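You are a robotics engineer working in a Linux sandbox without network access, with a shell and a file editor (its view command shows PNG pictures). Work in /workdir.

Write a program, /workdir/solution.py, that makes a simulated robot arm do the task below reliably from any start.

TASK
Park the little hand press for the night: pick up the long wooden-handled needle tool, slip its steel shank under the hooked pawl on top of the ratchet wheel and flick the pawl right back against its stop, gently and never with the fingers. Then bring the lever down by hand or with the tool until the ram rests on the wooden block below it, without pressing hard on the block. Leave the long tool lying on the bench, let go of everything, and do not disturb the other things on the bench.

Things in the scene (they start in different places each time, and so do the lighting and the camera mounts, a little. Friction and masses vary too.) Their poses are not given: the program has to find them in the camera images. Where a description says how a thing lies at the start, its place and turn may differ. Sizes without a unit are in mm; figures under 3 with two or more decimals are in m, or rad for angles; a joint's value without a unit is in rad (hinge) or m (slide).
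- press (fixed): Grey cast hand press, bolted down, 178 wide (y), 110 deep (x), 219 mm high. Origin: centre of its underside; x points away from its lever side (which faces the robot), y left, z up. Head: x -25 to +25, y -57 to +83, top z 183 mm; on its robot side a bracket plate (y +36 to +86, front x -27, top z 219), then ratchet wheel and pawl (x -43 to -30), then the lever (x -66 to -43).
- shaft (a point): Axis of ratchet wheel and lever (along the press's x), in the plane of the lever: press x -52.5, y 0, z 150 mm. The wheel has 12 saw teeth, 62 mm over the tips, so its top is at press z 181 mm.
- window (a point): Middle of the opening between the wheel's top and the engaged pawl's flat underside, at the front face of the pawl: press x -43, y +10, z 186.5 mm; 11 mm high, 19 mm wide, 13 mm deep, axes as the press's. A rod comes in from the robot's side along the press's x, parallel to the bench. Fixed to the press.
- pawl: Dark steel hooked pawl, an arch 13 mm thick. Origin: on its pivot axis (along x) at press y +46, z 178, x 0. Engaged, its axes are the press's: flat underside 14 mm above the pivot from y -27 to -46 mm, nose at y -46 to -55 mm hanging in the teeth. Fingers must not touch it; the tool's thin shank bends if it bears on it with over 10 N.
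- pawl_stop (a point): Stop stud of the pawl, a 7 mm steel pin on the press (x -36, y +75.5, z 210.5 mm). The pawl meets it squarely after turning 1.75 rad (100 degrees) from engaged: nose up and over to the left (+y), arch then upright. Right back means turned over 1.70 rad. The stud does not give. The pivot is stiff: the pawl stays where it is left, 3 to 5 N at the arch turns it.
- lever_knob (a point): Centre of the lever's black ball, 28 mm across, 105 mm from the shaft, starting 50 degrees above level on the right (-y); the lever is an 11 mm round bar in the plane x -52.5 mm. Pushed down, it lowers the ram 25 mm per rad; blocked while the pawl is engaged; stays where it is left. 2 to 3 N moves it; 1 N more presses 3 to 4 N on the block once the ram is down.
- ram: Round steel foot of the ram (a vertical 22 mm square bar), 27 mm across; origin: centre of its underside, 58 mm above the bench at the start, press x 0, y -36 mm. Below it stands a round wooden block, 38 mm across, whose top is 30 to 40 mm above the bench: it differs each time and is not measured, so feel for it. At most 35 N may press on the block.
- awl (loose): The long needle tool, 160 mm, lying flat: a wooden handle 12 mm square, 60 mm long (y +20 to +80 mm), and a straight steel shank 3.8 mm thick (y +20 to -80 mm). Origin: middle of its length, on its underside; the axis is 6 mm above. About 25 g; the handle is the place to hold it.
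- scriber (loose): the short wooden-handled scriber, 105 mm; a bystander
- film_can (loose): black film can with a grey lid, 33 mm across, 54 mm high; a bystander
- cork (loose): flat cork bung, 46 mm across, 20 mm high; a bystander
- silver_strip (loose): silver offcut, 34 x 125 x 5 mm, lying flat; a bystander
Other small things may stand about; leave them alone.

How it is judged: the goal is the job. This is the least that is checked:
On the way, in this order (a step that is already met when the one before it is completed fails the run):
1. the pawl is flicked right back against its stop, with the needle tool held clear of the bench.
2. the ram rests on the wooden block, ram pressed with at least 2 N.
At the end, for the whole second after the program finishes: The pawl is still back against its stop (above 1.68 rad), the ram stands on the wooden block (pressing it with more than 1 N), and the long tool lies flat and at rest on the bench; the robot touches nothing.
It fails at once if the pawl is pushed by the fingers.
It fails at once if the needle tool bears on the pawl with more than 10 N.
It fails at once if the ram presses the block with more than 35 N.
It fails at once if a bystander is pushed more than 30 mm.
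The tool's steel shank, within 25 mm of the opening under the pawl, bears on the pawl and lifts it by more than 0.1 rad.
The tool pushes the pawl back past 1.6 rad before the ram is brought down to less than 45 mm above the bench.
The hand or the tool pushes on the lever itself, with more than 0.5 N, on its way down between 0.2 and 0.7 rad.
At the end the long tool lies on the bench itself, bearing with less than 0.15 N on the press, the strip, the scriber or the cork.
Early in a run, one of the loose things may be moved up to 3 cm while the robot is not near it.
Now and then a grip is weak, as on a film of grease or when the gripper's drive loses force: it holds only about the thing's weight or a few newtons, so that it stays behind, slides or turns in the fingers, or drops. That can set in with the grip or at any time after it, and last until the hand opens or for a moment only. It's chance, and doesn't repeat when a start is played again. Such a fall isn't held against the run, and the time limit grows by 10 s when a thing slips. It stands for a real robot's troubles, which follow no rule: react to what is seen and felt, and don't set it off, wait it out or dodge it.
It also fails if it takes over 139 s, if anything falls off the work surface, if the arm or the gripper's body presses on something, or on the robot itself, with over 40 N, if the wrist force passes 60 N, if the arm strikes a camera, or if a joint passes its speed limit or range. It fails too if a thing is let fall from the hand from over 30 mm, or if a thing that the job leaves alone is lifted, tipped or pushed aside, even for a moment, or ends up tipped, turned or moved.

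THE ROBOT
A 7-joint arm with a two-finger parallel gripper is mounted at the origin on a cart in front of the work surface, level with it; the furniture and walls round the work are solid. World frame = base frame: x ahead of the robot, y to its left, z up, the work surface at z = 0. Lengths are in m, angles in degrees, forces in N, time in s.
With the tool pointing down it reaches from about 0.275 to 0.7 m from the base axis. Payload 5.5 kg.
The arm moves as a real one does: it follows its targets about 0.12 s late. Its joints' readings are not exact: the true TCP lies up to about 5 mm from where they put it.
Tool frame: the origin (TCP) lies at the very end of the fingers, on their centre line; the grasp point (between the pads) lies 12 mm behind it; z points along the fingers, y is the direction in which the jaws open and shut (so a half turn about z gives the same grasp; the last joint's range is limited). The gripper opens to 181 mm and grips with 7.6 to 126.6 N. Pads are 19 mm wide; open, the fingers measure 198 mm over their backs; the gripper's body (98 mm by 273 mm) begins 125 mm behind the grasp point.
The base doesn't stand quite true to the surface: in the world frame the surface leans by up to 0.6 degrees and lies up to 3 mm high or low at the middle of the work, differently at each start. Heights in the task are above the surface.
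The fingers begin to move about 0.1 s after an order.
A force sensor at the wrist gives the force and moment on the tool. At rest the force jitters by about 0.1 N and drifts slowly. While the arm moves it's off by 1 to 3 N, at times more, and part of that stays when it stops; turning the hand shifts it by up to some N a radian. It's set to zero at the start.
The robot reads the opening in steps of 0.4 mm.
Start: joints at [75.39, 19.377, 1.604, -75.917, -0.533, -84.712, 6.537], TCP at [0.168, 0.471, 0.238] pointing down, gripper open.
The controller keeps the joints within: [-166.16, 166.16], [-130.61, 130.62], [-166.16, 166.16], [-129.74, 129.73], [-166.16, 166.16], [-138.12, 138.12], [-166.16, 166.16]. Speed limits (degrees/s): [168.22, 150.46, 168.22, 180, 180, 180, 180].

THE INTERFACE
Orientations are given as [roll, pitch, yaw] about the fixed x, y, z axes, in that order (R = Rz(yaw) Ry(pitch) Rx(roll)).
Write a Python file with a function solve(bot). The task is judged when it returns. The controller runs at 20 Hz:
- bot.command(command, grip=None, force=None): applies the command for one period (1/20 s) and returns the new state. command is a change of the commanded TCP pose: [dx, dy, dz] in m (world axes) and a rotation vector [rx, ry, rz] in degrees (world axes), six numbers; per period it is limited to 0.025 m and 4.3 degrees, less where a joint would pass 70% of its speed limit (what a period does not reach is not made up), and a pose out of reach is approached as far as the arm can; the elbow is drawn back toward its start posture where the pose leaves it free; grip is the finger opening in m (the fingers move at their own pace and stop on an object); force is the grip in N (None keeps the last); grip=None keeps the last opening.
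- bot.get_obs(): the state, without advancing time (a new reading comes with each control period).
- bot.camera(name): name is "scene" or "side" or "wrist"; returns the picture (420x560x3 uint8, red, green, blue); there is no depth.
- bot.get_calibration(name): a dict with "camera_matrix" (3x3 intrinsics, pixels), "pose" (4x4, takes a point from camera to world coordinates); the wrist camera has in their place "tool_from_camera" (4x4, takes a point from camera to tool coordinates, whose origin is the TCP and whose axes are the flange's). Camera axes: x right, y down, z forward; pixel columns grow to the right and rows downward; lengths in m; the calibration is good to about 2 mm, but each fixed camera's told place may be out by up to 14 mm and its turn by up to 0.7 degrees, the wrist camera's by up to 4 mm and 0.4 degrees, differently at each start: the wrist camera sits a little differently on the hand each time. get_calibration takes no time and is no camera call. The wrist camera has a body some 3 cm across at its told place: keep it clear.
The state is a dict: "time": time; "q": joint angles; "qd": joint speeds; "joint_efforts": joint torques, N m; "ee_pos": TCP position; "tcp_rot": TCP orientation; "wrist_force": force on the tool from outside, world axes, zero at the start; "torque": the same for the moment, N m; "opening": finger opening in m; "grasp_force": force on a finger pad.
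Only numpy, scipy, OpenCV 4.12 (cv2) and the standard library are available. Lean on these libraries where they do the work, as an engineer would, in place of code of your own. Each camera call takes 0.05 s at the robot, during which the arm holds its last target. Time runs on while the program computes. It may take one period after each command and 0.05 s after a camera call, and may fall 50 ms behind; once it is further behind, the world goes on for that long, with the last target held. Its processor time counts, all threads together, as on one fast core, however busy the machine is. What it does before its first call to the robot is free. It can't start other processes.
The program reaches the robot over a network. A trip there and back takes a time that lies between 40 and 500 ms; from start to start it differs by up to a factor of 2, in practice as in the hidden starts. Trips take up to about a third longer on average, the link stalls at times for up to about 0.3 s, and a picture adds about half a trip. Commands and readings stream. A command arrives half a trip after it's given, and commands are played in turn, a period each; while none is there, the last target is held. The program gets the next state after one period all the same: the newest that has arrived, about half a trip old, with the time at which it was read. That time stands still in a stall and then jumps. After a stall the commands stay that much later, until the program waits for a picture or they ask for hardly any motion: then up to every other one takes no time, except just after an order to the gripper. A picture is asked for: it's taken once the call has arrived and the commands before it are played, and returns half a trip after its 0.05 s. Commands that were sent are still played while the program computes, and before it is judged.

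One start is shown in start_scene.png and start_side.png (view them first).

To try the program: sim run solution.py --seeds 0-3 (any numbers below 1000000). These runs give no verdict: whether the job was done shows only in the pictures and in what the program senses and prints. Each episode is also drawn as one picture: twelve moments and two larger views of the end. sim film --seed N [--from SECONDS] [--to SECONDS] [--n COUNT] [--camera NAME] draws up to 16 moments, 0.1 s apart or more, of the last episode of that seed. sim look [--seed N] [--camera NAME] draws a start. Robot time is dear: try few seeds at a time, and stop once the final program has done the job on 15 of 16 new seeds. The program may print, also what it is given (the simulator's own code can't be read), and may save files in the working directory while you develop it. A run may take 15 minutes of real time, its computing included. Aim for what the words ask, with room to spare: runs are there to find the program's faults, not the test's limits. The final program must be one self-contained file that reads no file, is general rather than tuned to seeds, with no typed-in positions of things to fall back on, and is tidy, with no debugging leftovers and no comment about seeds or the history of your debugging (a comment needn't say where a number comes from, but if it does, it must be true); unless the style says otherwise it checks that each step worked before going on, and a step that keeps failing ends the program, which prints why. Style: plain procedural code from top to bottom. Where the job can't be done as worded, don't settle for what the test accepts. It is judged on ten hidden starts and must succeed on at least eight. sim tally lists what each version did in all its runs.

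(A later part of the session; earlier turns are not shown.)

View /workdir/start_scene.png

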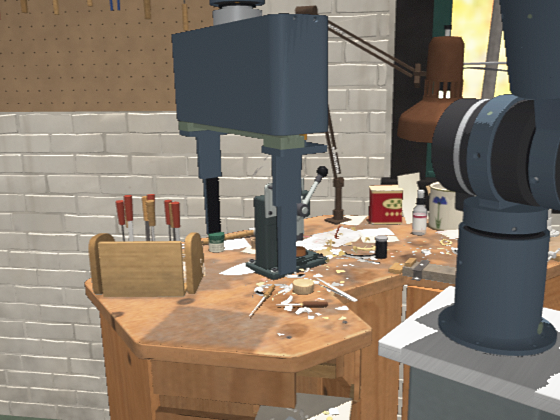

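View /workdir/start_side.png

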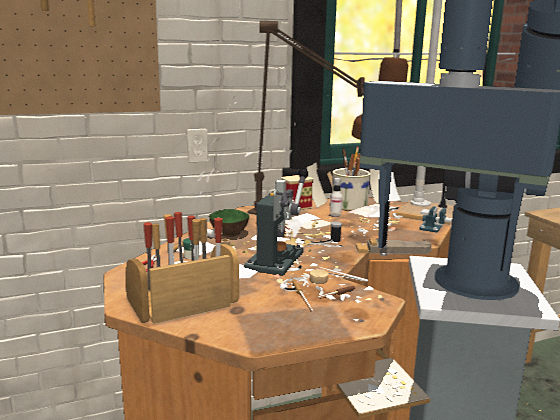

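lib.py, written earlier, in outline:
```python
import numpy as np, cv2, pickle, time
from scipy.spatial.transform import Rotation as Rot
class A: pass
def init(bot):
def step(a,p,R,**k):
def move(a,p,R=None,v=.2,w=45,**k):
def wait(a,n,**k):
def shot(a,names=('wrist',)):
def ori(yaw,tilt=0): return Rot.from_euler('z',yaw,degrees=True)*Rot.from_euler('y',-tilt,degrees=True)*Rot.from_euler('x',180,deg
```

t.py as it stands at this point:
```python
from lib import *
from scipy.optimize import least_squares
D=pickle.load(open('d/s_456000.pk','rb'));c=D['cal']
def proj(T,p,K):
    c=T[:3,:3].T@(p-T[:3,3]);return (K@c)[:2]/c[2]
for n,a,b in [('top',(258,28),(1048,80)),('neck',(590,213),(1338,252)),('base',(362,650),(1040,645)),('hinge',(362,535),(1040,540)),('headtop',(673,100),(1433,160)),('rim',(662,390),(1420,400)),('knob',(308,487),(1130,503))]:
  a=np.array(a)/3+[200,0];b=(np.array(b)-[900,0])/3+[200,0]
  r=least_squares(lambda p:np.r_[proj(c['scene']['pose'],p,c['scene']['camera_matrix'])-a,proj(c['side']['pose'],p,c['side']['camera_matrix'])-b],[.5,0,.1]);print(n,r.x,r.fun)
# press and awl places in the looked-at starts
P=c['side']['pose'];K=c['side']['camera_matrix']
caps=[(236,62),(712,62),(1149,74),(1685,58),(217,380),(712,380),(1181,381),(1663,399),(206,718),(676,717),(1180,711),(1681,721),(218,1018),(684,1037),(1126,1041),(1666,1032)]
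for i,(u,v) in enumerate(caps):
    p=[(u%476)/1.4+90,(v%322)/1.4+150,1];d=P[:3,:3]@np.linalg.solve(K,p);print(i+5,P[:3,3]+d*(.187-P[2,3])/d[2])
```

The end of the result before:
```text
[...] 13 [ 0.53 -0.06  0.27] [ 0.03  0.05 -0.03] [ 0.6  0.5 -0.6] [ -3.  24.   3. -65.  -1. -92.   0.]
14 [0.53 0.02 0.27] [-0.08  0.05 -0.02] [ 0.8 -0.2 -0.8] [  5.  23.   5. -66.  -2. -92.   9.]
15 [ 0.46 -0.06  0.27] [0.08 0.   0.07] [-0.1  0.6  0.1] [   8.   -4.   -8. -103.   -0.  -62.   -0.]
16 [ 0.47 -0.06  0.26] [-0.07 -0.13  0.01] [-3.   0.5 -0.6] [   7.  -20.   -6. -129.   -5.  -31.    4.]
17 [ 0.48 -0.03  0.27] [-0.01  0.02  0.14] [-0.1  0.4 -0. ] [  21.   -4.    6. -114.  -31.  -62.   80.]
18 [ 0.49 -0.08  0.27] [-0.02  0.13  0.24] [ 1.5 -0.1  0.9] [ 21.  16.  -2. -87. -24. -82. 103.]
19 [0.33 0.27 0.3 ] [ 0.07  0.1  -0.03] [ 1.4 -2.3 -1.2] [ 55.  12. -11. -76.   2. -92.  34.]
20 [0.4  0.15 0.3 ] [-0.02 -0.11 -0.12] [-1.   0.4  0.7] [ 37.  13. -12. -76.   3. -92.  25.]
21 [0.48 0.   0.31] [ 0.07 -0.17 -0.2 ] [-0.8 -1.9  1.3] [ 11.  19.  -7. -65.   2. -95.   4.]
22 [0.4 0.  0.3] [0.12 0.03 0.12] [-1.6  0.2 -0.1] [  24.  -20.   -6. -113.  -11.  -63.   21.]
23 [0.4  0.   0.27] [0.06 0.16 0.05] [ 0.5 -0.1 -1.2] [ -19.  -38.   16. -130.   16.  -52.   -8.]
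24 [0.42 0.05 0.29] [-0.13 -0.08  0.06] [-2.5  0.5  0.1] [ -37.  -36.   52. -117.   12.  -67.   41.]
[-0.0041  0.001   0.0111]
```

```bash
cd /workdir; cat > t.py <<'E'
from lib import *
x,C,I,K,P=pickle.load(open('d/ba.pk','rb'))
c=lambda i,x,y:cv2.resize(I[i][y:y+190,x:x+330,::-1],None,fx=3,fy=3,interpolation=cv2.INTER_CUBIC)
g=lambda im:(255*(im/255.)**.6).astype('uint8')
cv2.imwrite('d/m.png',g(np.vstack([np.hstack([c(0,105,20),c(4,180,20)]),np.hstack([c(9,60,0),c(15,150,90)]),np.hstack([c(16,130,115),c(18,60,100)])])))
E
python3 t.py
```

View /workdir/d/m.png

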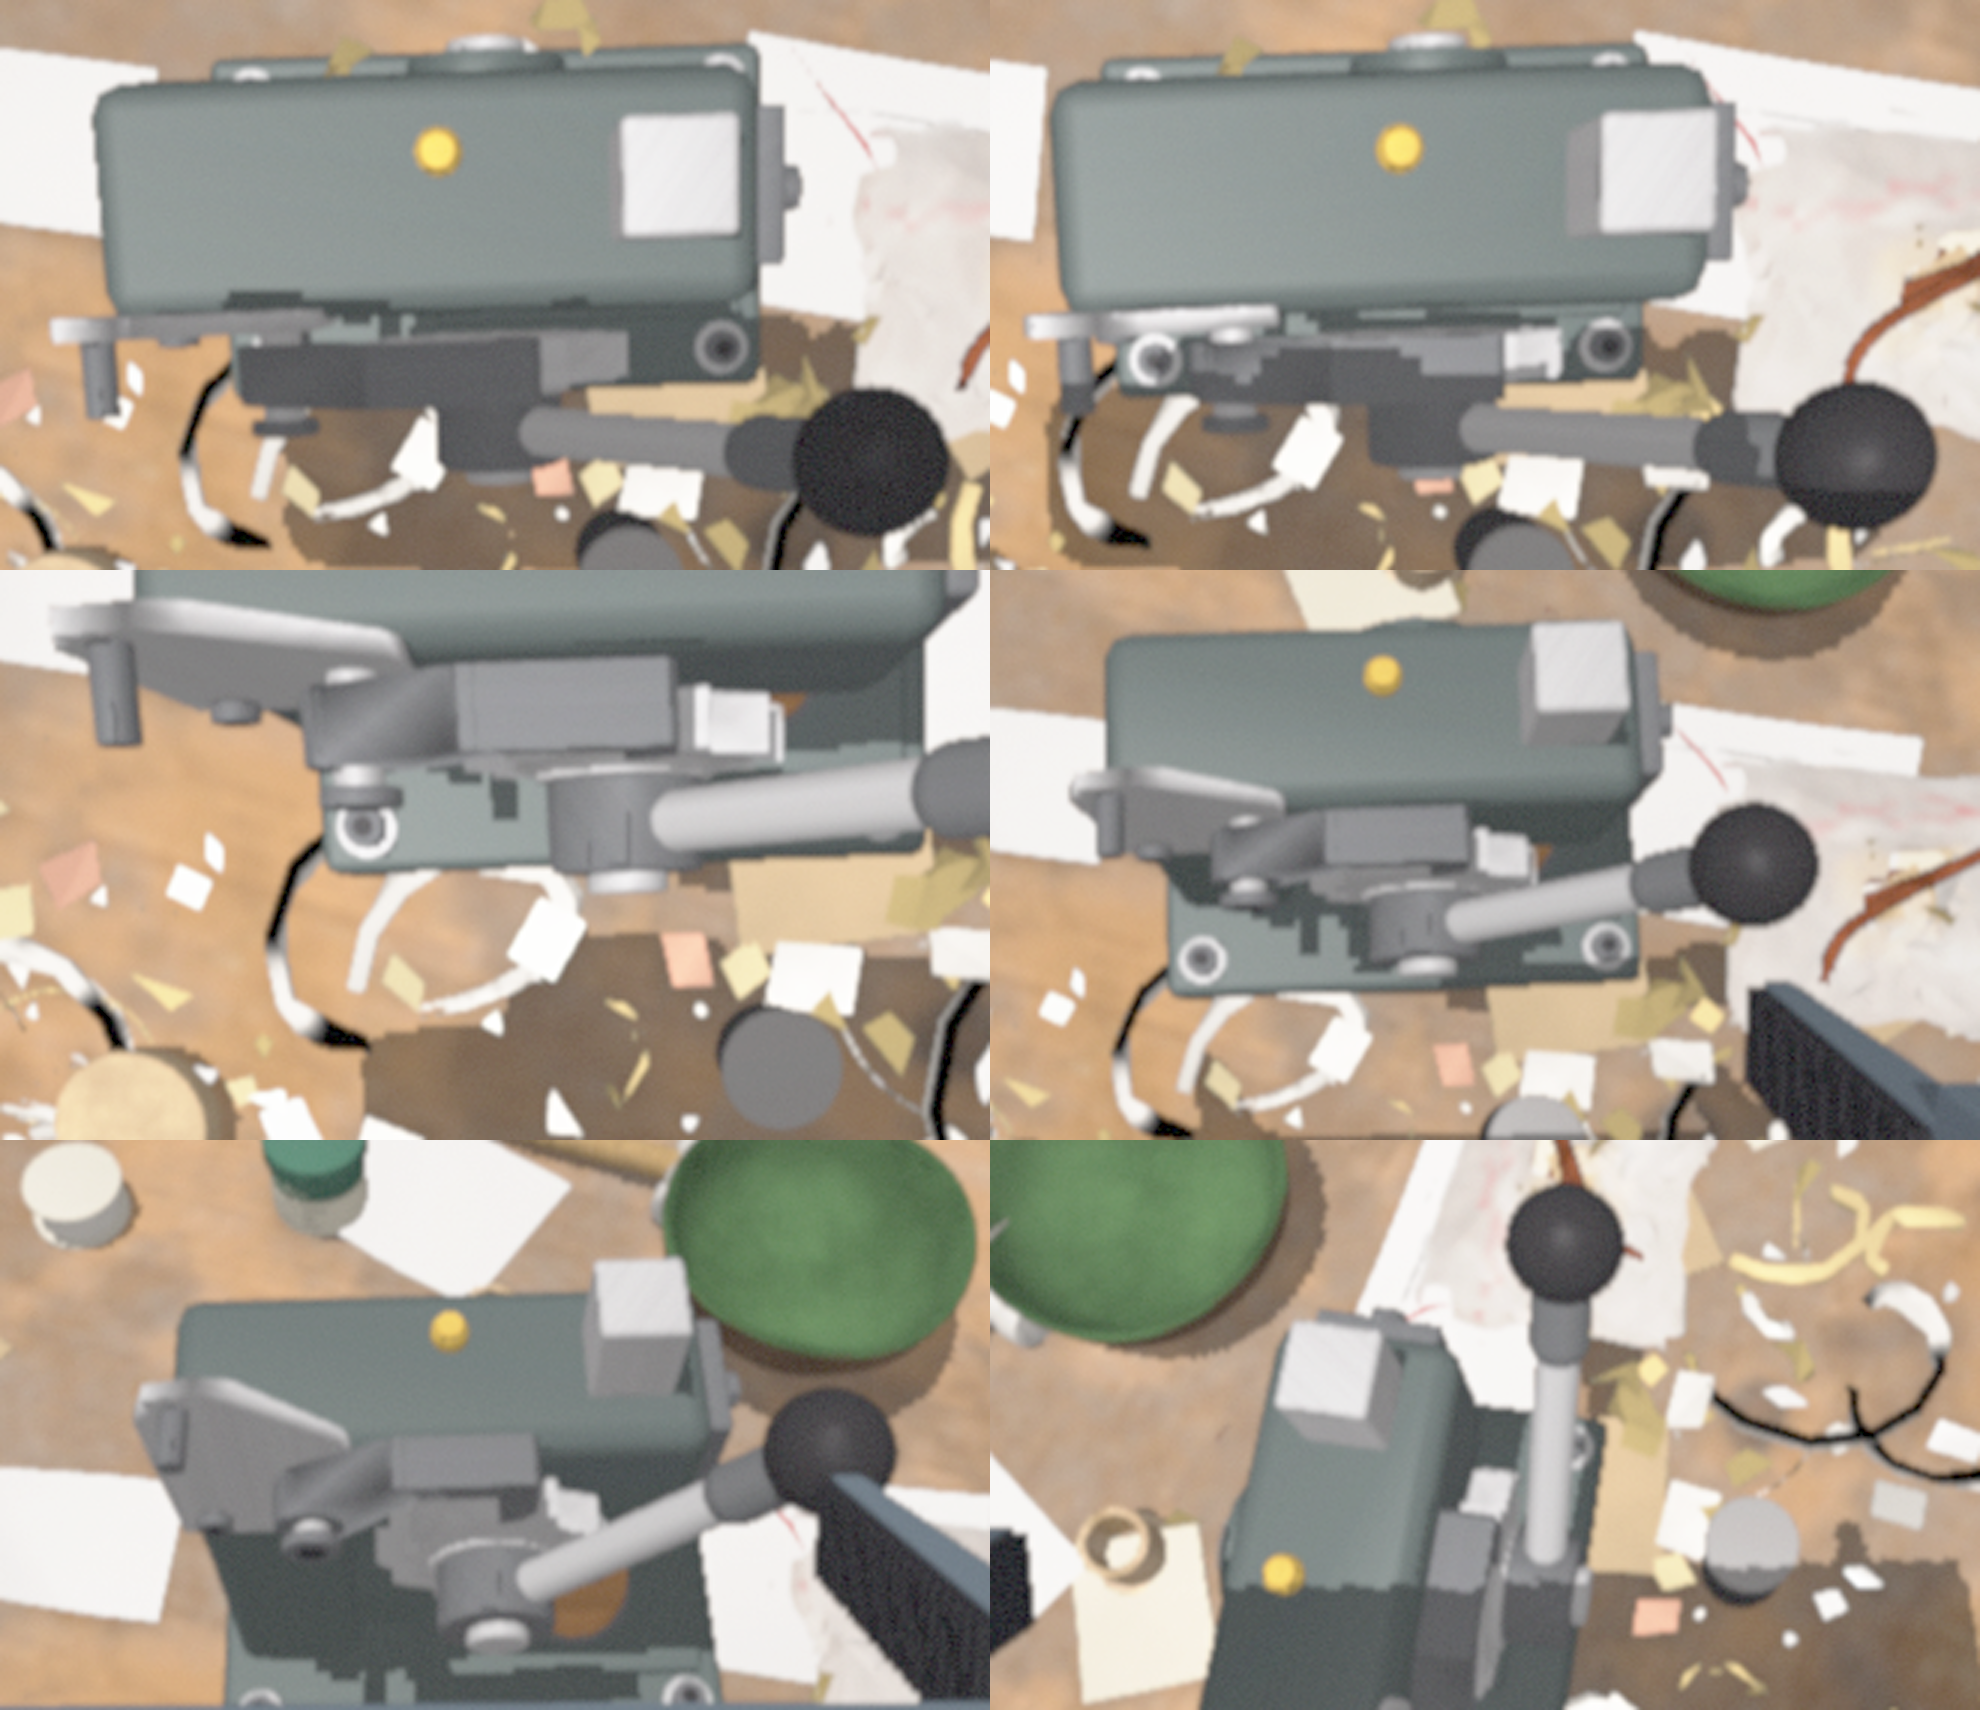

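```bash
cd /workdir; cat > t.py <<'E'
from lib import *
from scipy.optimize import least_squares
from scipy.ndimage import map_coordinates
x,C,I,K,P=pickle.load(open('d/ba.pk','rb'));K=K.copy();K[0,0]*=1+x[1];K[1,1]*=1+x[1];K[:2,2]+=x[2:4]*100
C=C.copy();C[:,:3,3]*=1000
D0=dict(capx=6,capy=15,capz=187,capr=4.3,ramz=212,ramw=11,ramy=-36,hr=5,bz=12,byl=93,byr=-85,bx=55,ox=43,oyl=81,oyr=-73,oz=14,orr=8,kr=14,lr=5.5,ang=50,sx=-45,hx=25,hy=83,sy=75.5,sz=210.5)
def model(d):
    g=type('o',(),d);out=[]
    def line(a,b,n,r,side,name):
        a,b=np.array(a,float),np.array(b,float);t=(b-a)/np.linalg.norm(b-a)
        for s in np.linspace(0,1,n):out.append((a+s*(b-a),t,r,np.array(side,float),name))
    def ball(c,r,angs,name):
        for a in np.radians(angs):out.append((np.array(c,float),np.array([-np.sin(a),np.cos(a),0]),r,np.array([np.cos(a),np.sin(a),0]),name))
    def ring(c,r,angs,name):
        for a in np.radians(angs):
            n=np.array([np.cos(a),np.sin(a),0]);out.append((np.array(c,float)+r*n,np.array([-np.sin(a),np.cos(a),0]),0,n,name))
    a=np.radians(g.ang);L=lambda s:[-52.5,-s*np.cos(a),150+s*np.sin(a)]
    ball(L(105),g.kr,np.arange(140,401,10),'knob');ball([g.capx,g.capy,g.capz],g.capr,np.arange(0,360,30),'cap')
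    for s in (1,-1):
        line([s*g.ramw,g.ramy-8,g.ramz],[s*g.ramw,g.ramy+8,g.ramz],6,0,[s,0,0],'ram');line([-8,g.ramy+s*g.ramw,g.ramz],[8,g.ramy+s*g.ramw,g.ramz],6,0,[0,s,0],'ram')
        line(L(30),L(68),8,g.lr,[s,0,0],'lever');line([-42,g.sy,g.sz],[-33,g.sy,g.sz],5,3.5,[0,s,0],'stud')
        line([s*g.bx,g.byr+8,g.bz],[s*g.bx,g.byl-8,g.bz],24,0,[s,0,0],'base')
        for y in (g.oyl,g.oyr):ring([s*g.ox,y,g.oz],g.orr,np.arange(0,360,30),'bolt')
    for y,s in((g.byl,1),(g.byr,-1)):line([-48,y,g.bz],[48,y,g.bz],14,0,[0,s,0],'base')
    line([g.hx-g.hr,25,183-g.hr],[g.hx-g.hr,73,183-g.hr],10,g.hr,[1,0,0],'hback');line([g.hx-g.hr,-48,183-g.hr],[g.hx-g.hr,-25,183-g.hr],5,g.hr,[1,0,0],'hback')
    line([-17,g.hy-g.hr,183-g.hr],[17,g.hy-g.hr,183-g.hr],12,g.hr,[0,1,0],'hleft')
    return [np.array(v) for v in zip(*out)]
BOX=np.array([[[-23,-60,125],[23,81,179]],[[-23,25,20],[23,81,179]],[[-44,-31,120],[-25,55,200]],[[-66,-16,134],[-44,16,166]],[[-29,36,165],[-24,86,205]],[[-10,-46,180],[10,-26,208]]],float)
def pts(M,T):
    P,t,r,side,nm=M;eye=T[:3,3];v=P-eye;n=np.cross(t,v);n/=np.linalg.norm(n,axis=1)[:,None];n*=np.sign((n*side).sum(1))[:,None]
    Q=P+r[:,None]*n
    def pr(Q):c=(Q-eye)@T[:3,:3]@K.T;return c[:,:2]/c[:,2:]
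    u=pr(Q);w=pr(Q+t)-u;w=np.c_[-w[:,1],w[:,0]];w/=np.linalg.norm(w,axis=1)[:,None];w*=np.sign(((pr(Q+n)-u)*w).sum(1))[:,None]
    return u,w,Q
def vis(Q,eye):
    a=(BOX[None,:,0]-Q[:,None])/(eye-Q)[:,None];b=(BOX[None,:,1]-Q[:,None])/(eye-Q)[:,None]
    lo=np.minimum(a,b).max(2);hi=np.maximum(a,b).min(2);return ~((lo<hi)&(hi>0)).any(1)
def TP(p):
    T=np.eye(4);T[:3,:3]=Rot.from_rotvec(p[3:6]).as_matrix();T[:3,3]=p[:3];return np.linalg.inv(T)
keys=list(D0);z=np.r_[549,-100,0,0,0,-.02,[D0[k] for k in keys]];z0=z.copy()
sig=np.r_[100,100,100,.02,.02,1,[{'hx':.3,'hy':.3,'ramy':.3,'sy':.1,'sz':.1,'ang':.2}.get(k,5) for k in keys]]
V=[0,2,4,6,8,9,12,13,14,15,16,17,18,21,22,23,24]
for rng in (7,5,4,3,2.5,2,2):
    M=model(dict(zip(keys,z[6:])));O={}
    for i in V:
        T=TP(z)@C[i];u,w,Q=pts(M,T);s=np.arange(-rng-1,rng+1.01,.25);q=u[:,None]+s[None,:,None]*w[:,None]
        pr=np.stack([map_coordinates(I[i][...,c].astype(float),[q[...,1],q[...,0]],order=1) for c in range(3)],-1)
        g=np.linalg.norm(pr[:,8:]-pr[:,:-8],axis=2);k=g.argmax(1);ok=vis(Q,T[:3,3])&(u[:,1]>rng)&(u[:,1]<225)&(g.max(1)>15)&(k>0)&(k<g.shape[1]-1)
        O[i]=(ok,u+s[4:-4][k,None]*w,w)
    def res(z):
        M=model(dict(zip(keys,z[6:])));return np.concatenate([((pts(M,TP(z)@C[i])[0]-O[i][1])*O[i][2]).sum(1)[O[i][0]] for i in V]+[(z-z0)/sig*.3])
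    r=least_squares(res,z,loss='cauchy',f_scale=rng/4,x_scale='jac',max_nfev=15);z=r.x
print(z[:3],np.degrees(z[3:6]),dict(zip(keys,z[6:].round(2).tolist())))
nm=np.concatenate([M[4][O[i][0]] for i in V]);e=r.fun[:len(nm)]
for n in set(nm):print(n,(nm==n).sum(),np.median(e[nm==n]).round(2),np.median(abs(e[nm==n])).round(2))
ims=[]
for i,x0,y0 in((0,105,20),(4,180,20),(13,120,90),(15,150,90),(16,130,115),(21,220,30)):
    im=cv2.resize((255*(I[i][y0:y0+190,x0:x0+330,::-1]/255.)**.6).astype('uint8'),None,fx=3,fy=3,interpolation=cv2.INTER_CUBIC)
    for p,ok in zip(pts(M,TP(z)@C[i])[0],O[i][0]):
        if ok:cv2.circle(im,tuple(np.round((p-[x0,y0])*3+1).astype(int).tolist()),2,(0,0,255),-1)
    ims.append(im)
cv2.imwrite('d/m.png',np.vstack([np.hstack(ims[i:i+2]) for i in (0,2,4)]))
pickle.dump((z,),open('d/z.pk','wb'))
E
python3 t.py
```

View /workdir/d/m.png

```text
[550.5272 -95.5099  -2.7974] [ 0.3501 -0.0678  1.7854] {'capx': 8.29, 'capy': 10.56, 'capz': 189.59, 'capr': 3.77, 'ramz': 212.38, 'ramw': 10.86, 'ramy': -35.85, 'hr': 9.44, 'bz': 8.66, 'byl': 90.98, 'byr': -87.92, 'bx': 55.52, 'ox': 41.88, 'oyl': 78.78, 'oyr': -72.72, 'oz': 13.42, 'orr': 7.37, 'kr': 13.63, 'lr': 5.44, 'ang': 49.95, 'sx': -45.0, 'hx': 25.43, 'hy': 83.79, 'sy': 76.12, 'sz': 210.49}
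bolt 275 0.01 0.38
hback 144 0.01 0.28
base 448 0.0 0.26
ram 299 -0.0 0.26
cap 124 -0.02 0.29
hleft 126 -0.0 0.27
knob 376 -0.0 0.25
stud 109 0.26 0.51
lever 207 0.0 0.25
```

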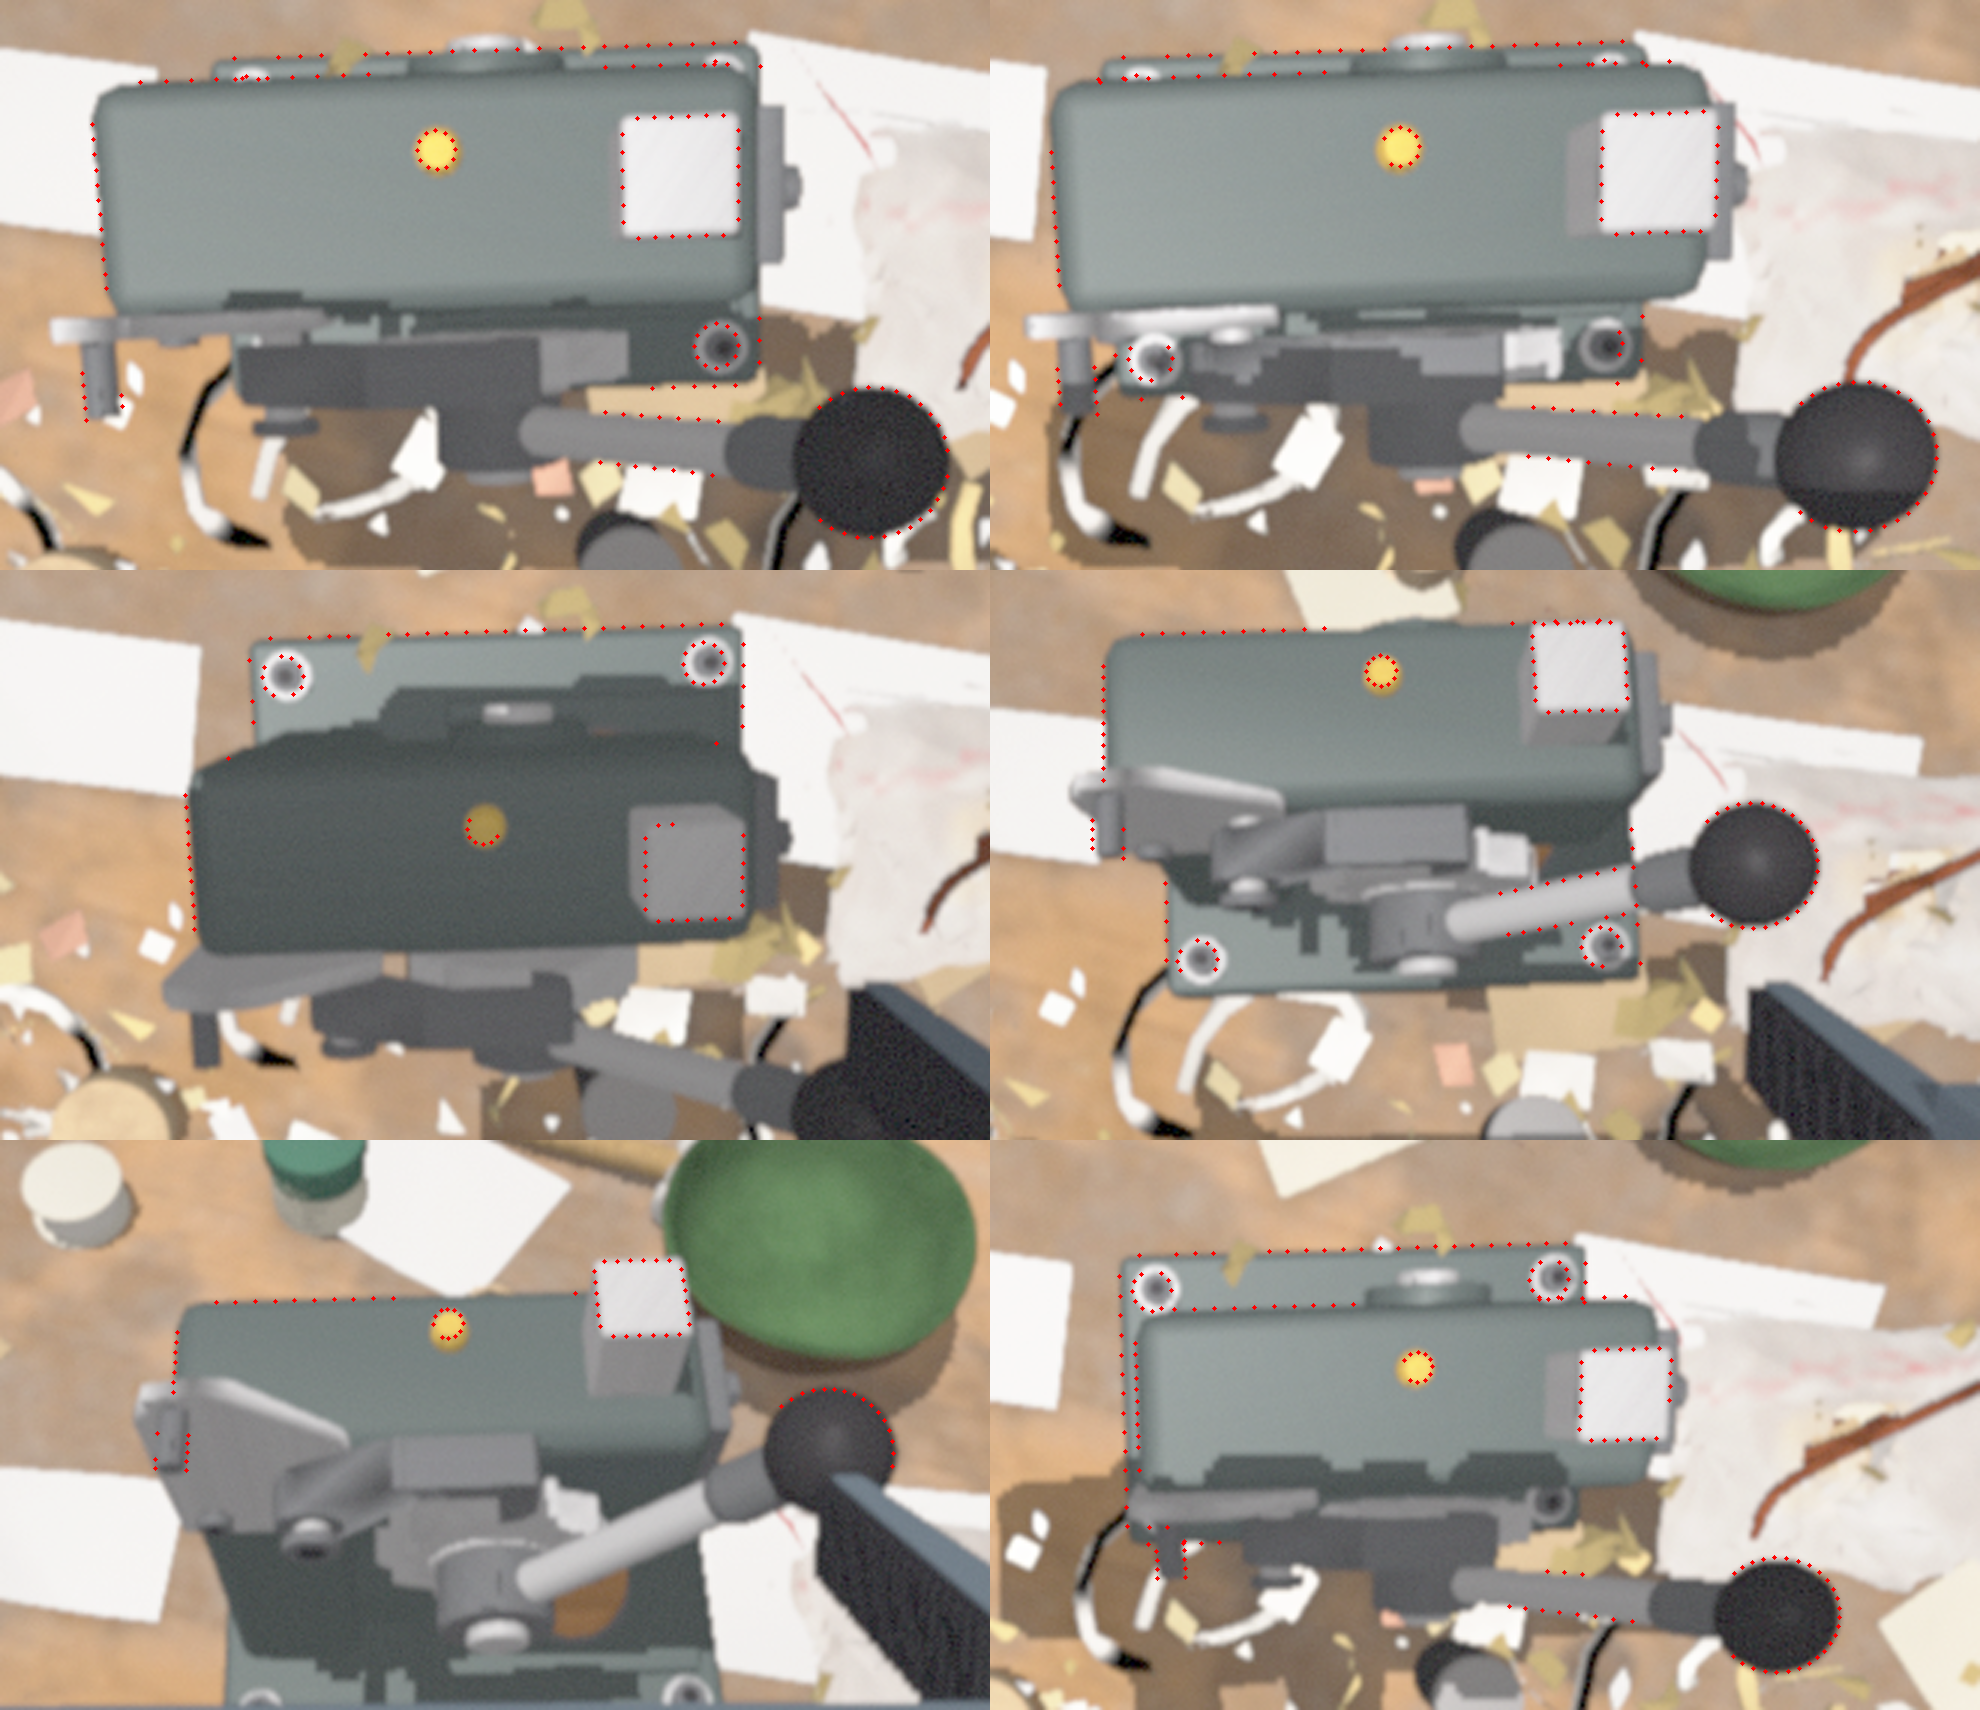

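```bash
cd /workdir; cat > b3.py <<'E'
def solve(bot):
    a=init(bot)
    move(a,[.44,.25,.31],ori(0),v=.25,w=60);shot(a)
    move(a,[.49,.02,.32],ori(0),v=.25);shot(a)
    save(a,'v')
E
cat lib.py b3.py > p1.py; sim run p1.py --seeds 7-18 | grep -E "^seed.*: |saved" | paste - - | tee d/v.txt; python3 - <<'E'
import pickle,cv2,numpy as np
ims=[s['im']['wrist'][:305,:,::-1] for l in open('d/v.txt') for s in pickle.load(open(f'd/v_{l.split()[-1]}.pk','rb'))['shots']]
cv2.imwrite('/workdir/d/m.png',np.vstack([np.hstack(ims[i:i+4]) for i in range(0,len(ims),4)]))
E
```

View /workdir/d/m.png

```bash
cd /workdir; cp t.py fitm.py; python3 - <<'E'
s=open('fitm.py').read()
s=s.replace("{'hx':.3,'hy':.3,'ramy':.3,'sy':.1,'sz':.1,'ang':.2}","{'hx':.02,'hy':.02,'ramy':.02,'sy':.02,'sz':.02,'ang':.05,'bx':.02,'byl':.02,'byr':.02,'sc':1}")
s=s.replace("byl=93,byr=-85","sc=0,sr=3.2,byl=89,byr=-89").replace("capx=6,capy=15,capz=187","capx=8,capy=10,capz=189").replace("oyl=81,oyr=-73","oyl=77,oyr=-75").replace("5,3.5,[0,s,0]","5,g.sr,[0,s,0]").replace("549,-100,0,0,0,-.02","550,-95,-2,0,0,.03")
s=s.replace("return np.linalg.inv(T)","T=np.linalg.inv(T);return T").replace("TP(z)@C[i]","TC(z,i)")
s=s.replace("keys=list(D0)","def TC(z,i):\n    T=TP(z)@C[i];T[:3,3]*=1+z[6+keys.index('sc')]/100;return T\nkeys=list(D0)")
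s=s.replace("(7,5,4,3,2.5,2,2)","(4,3,2.5,2,2)")
open('fitm.py','w').write(s.replace('d/m.png','d/m2.png'))
open('fitm2.py','w').write(s.replace('d/m.png','d/m2.png').replace("I[i][...,c].astype(float)","255*(I[i][...,c]/255)**2.2").replace("g.max(1)>15","g.max(1)>5"))
E
python3 fitm.py; python3 fitm2.py
```

```text
seed 7: ran (7.1 s)	    saved 456000
seed 8: ran (7.22 s)	    saved 456000
seed 9: ran (7.16 s)	    saved 456000
seed 10: ran (7.93 s)	    saved 456000
seed 11: ran (7.52 s)	    saved 456000
seed 12: ran (7.85 s)	    saved 456000
seed 13: ran (7.79 s)	    saved 456000
seed 14: ran (7.2 s)	    saved 456000
seed 15: ran (7.7 s)	    saved 456000
seed 16: ran (7.13 s)	    saved 456000
seed 17: ran (7.64 s)	    saved 456000
seed 18: ran (7.21 s)	    saved 456000
seed 7 drawn, picture: /workdir/pics/film_16_7.png	seed 8 drawn, picture: /workdir/pics/film_16_8.png
seed 9 drawn, picture: /workdir/pics/film_16_9.png	seed 10 drawn, picture: /workdir/pics/film_16_10.png
seed 11 drawn, picture: /workdir/pics/film_16_11.png	seed 12 drawn, picture: /workdir/pics/film_16_12.png
seed 13 drawn, picture: /workdir/pics/film_16_13.png	seed 14 drawn, picture: /workdir/pics/film_16_14.png
seed 15 drawn, picture: /workdir/pics/film_16_15.png	seed 16 drawn, picture: /workdir/pics/film_16_16.png
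seed 17 drawn, picture: /workdir/pics/film_16_17.png	seed 18 drawn, picture: /workdir/pics/film_16_18.png
Traceback (most recent call last):
  File "<stdin>", line 2, in <module>
FileNotFoundError: [Errno 2] No such file or directory: 'd/v_/workdir/pics/film_16_8.png.pk'
```

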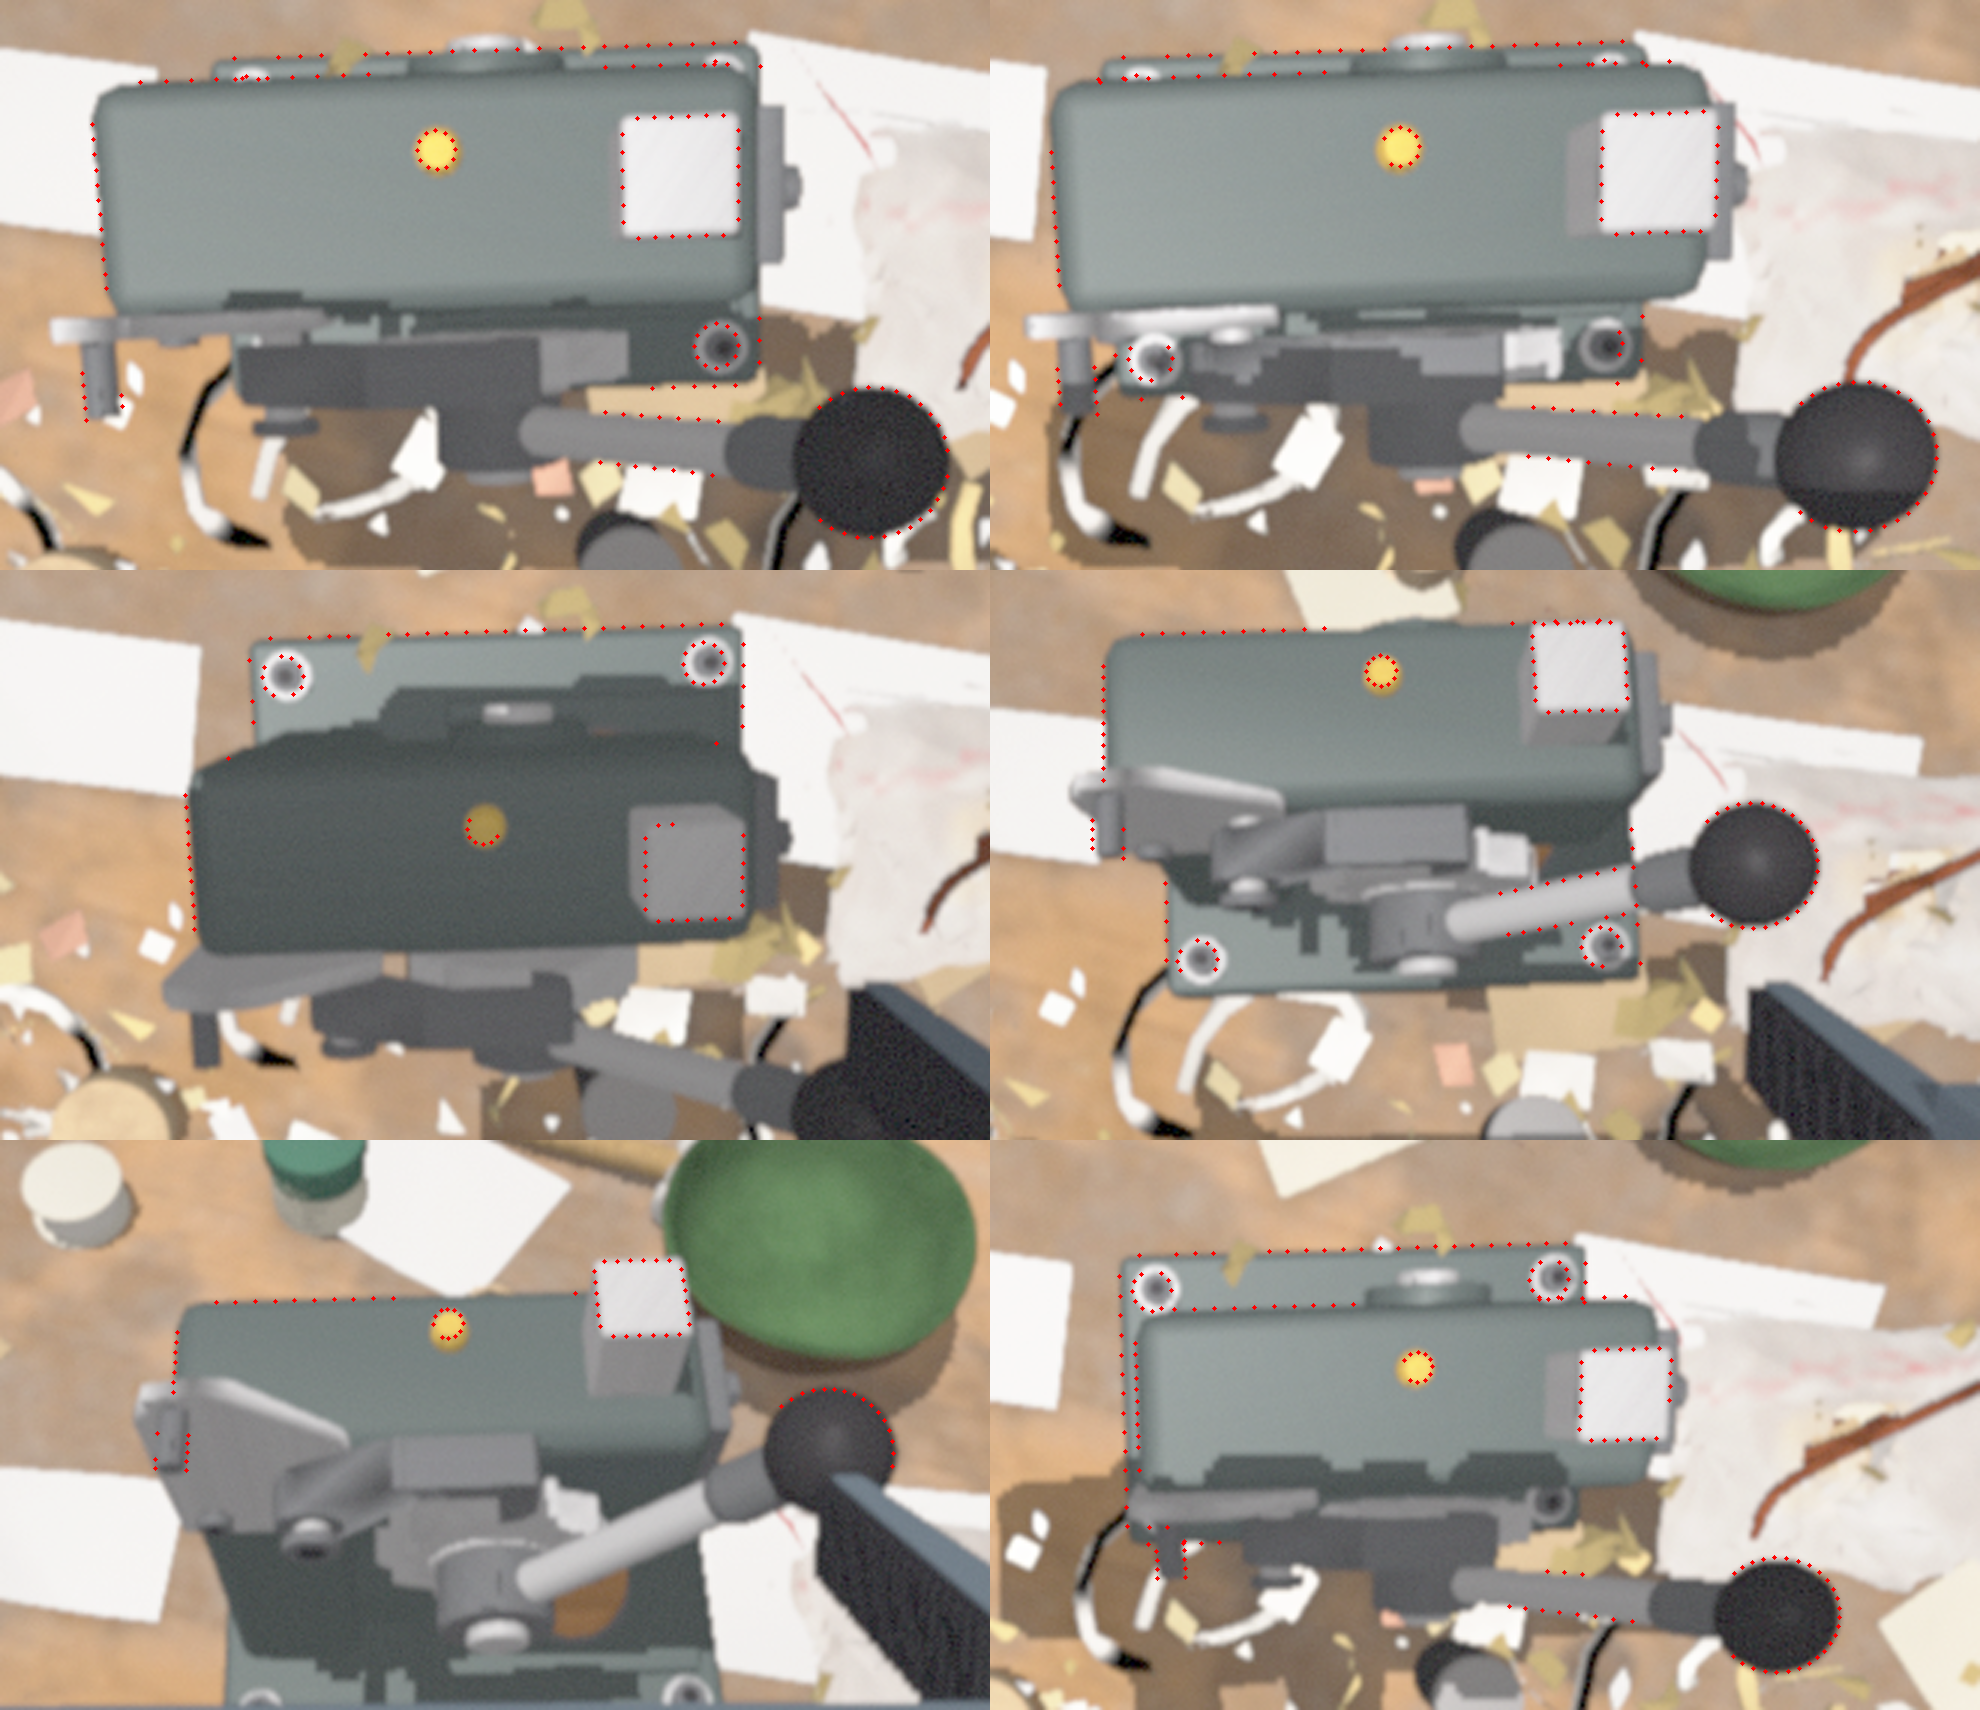

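```text
[550.5054 -94.0037  -3.8387] [ 0.7038 -0.0198  1.8254] {'capx': 8.09, 'capy': 10.18, 'capz': 189.63, 'capr': 3.76, 'ramz': 212.22, 'ramw': 10.84, 'ramy': -35.99, 'hr': 9.86, 'bz': 9.86, 'sc': -0.5, 'sr': 3.27, 'byl': 89.01, 'byr': -89.0, 'bx': 55.19, 'ox': 42.05, 'oyl': 77.03, 'oyr': -73.59, 'oz': 15.27, 'orr': 7.36, 'kr': 13.57, 'lr': 5.39, 'ang': 50.16, 'sx': -45.0, 'hx': 25.25, 'hy': 82.99, 'sy': 75.49, 'sz': 210.5}
lever 210 -0.01 0.26
base 444 -0.0 0.26
hleft 124 0.01 0.28
cap 124 -0.02 0.29
knob 376 0.0 0.25
bolt 275 0.0 0.29
ram 297 -0.0 0.26
stud 117 -0.02 0.48
hback 143 0.01 0.3
[550.5497 -94.4077  -4.0563] [ 0.5703 -0.0414  1.852 ] {'capx': 8.06, 'capy': 10.12, 'capz': 190.14, 'capr': 3.57, 'ramz': 212.35, 'ramw': 10.52, 'ramy': -35.99, 'hr': 8.73, 'bz': 9.48, 'sc': -0.51, 'sr': 3.38, 'byl': 89.78, 'byr': -89.0, 'bx': 55.43, 'ox': 41.42, 'oyl': 75.5, 'oyr': -75.55, 'oz': 10.64, 'orr': 7.8, 'kr': 13.91, 'lr': 5.25, 'ang': 50.06, 'sx': -45.0, 'hx': 25.35, 'hy': 83.0, 'sy': 75.49, 'sz': 210.5}
hback 142 -0.0 0.31
stud 113 -0.01 0.49
hleft 122 0.02 0.27
ram 307 0.0 0.26
base 450 -0.01 0.26
lever 208 -0.0 0.48
cap 134 0.0 0.28
knob 372 -0.0 0.25
bolt 294 0.01 0.64
```

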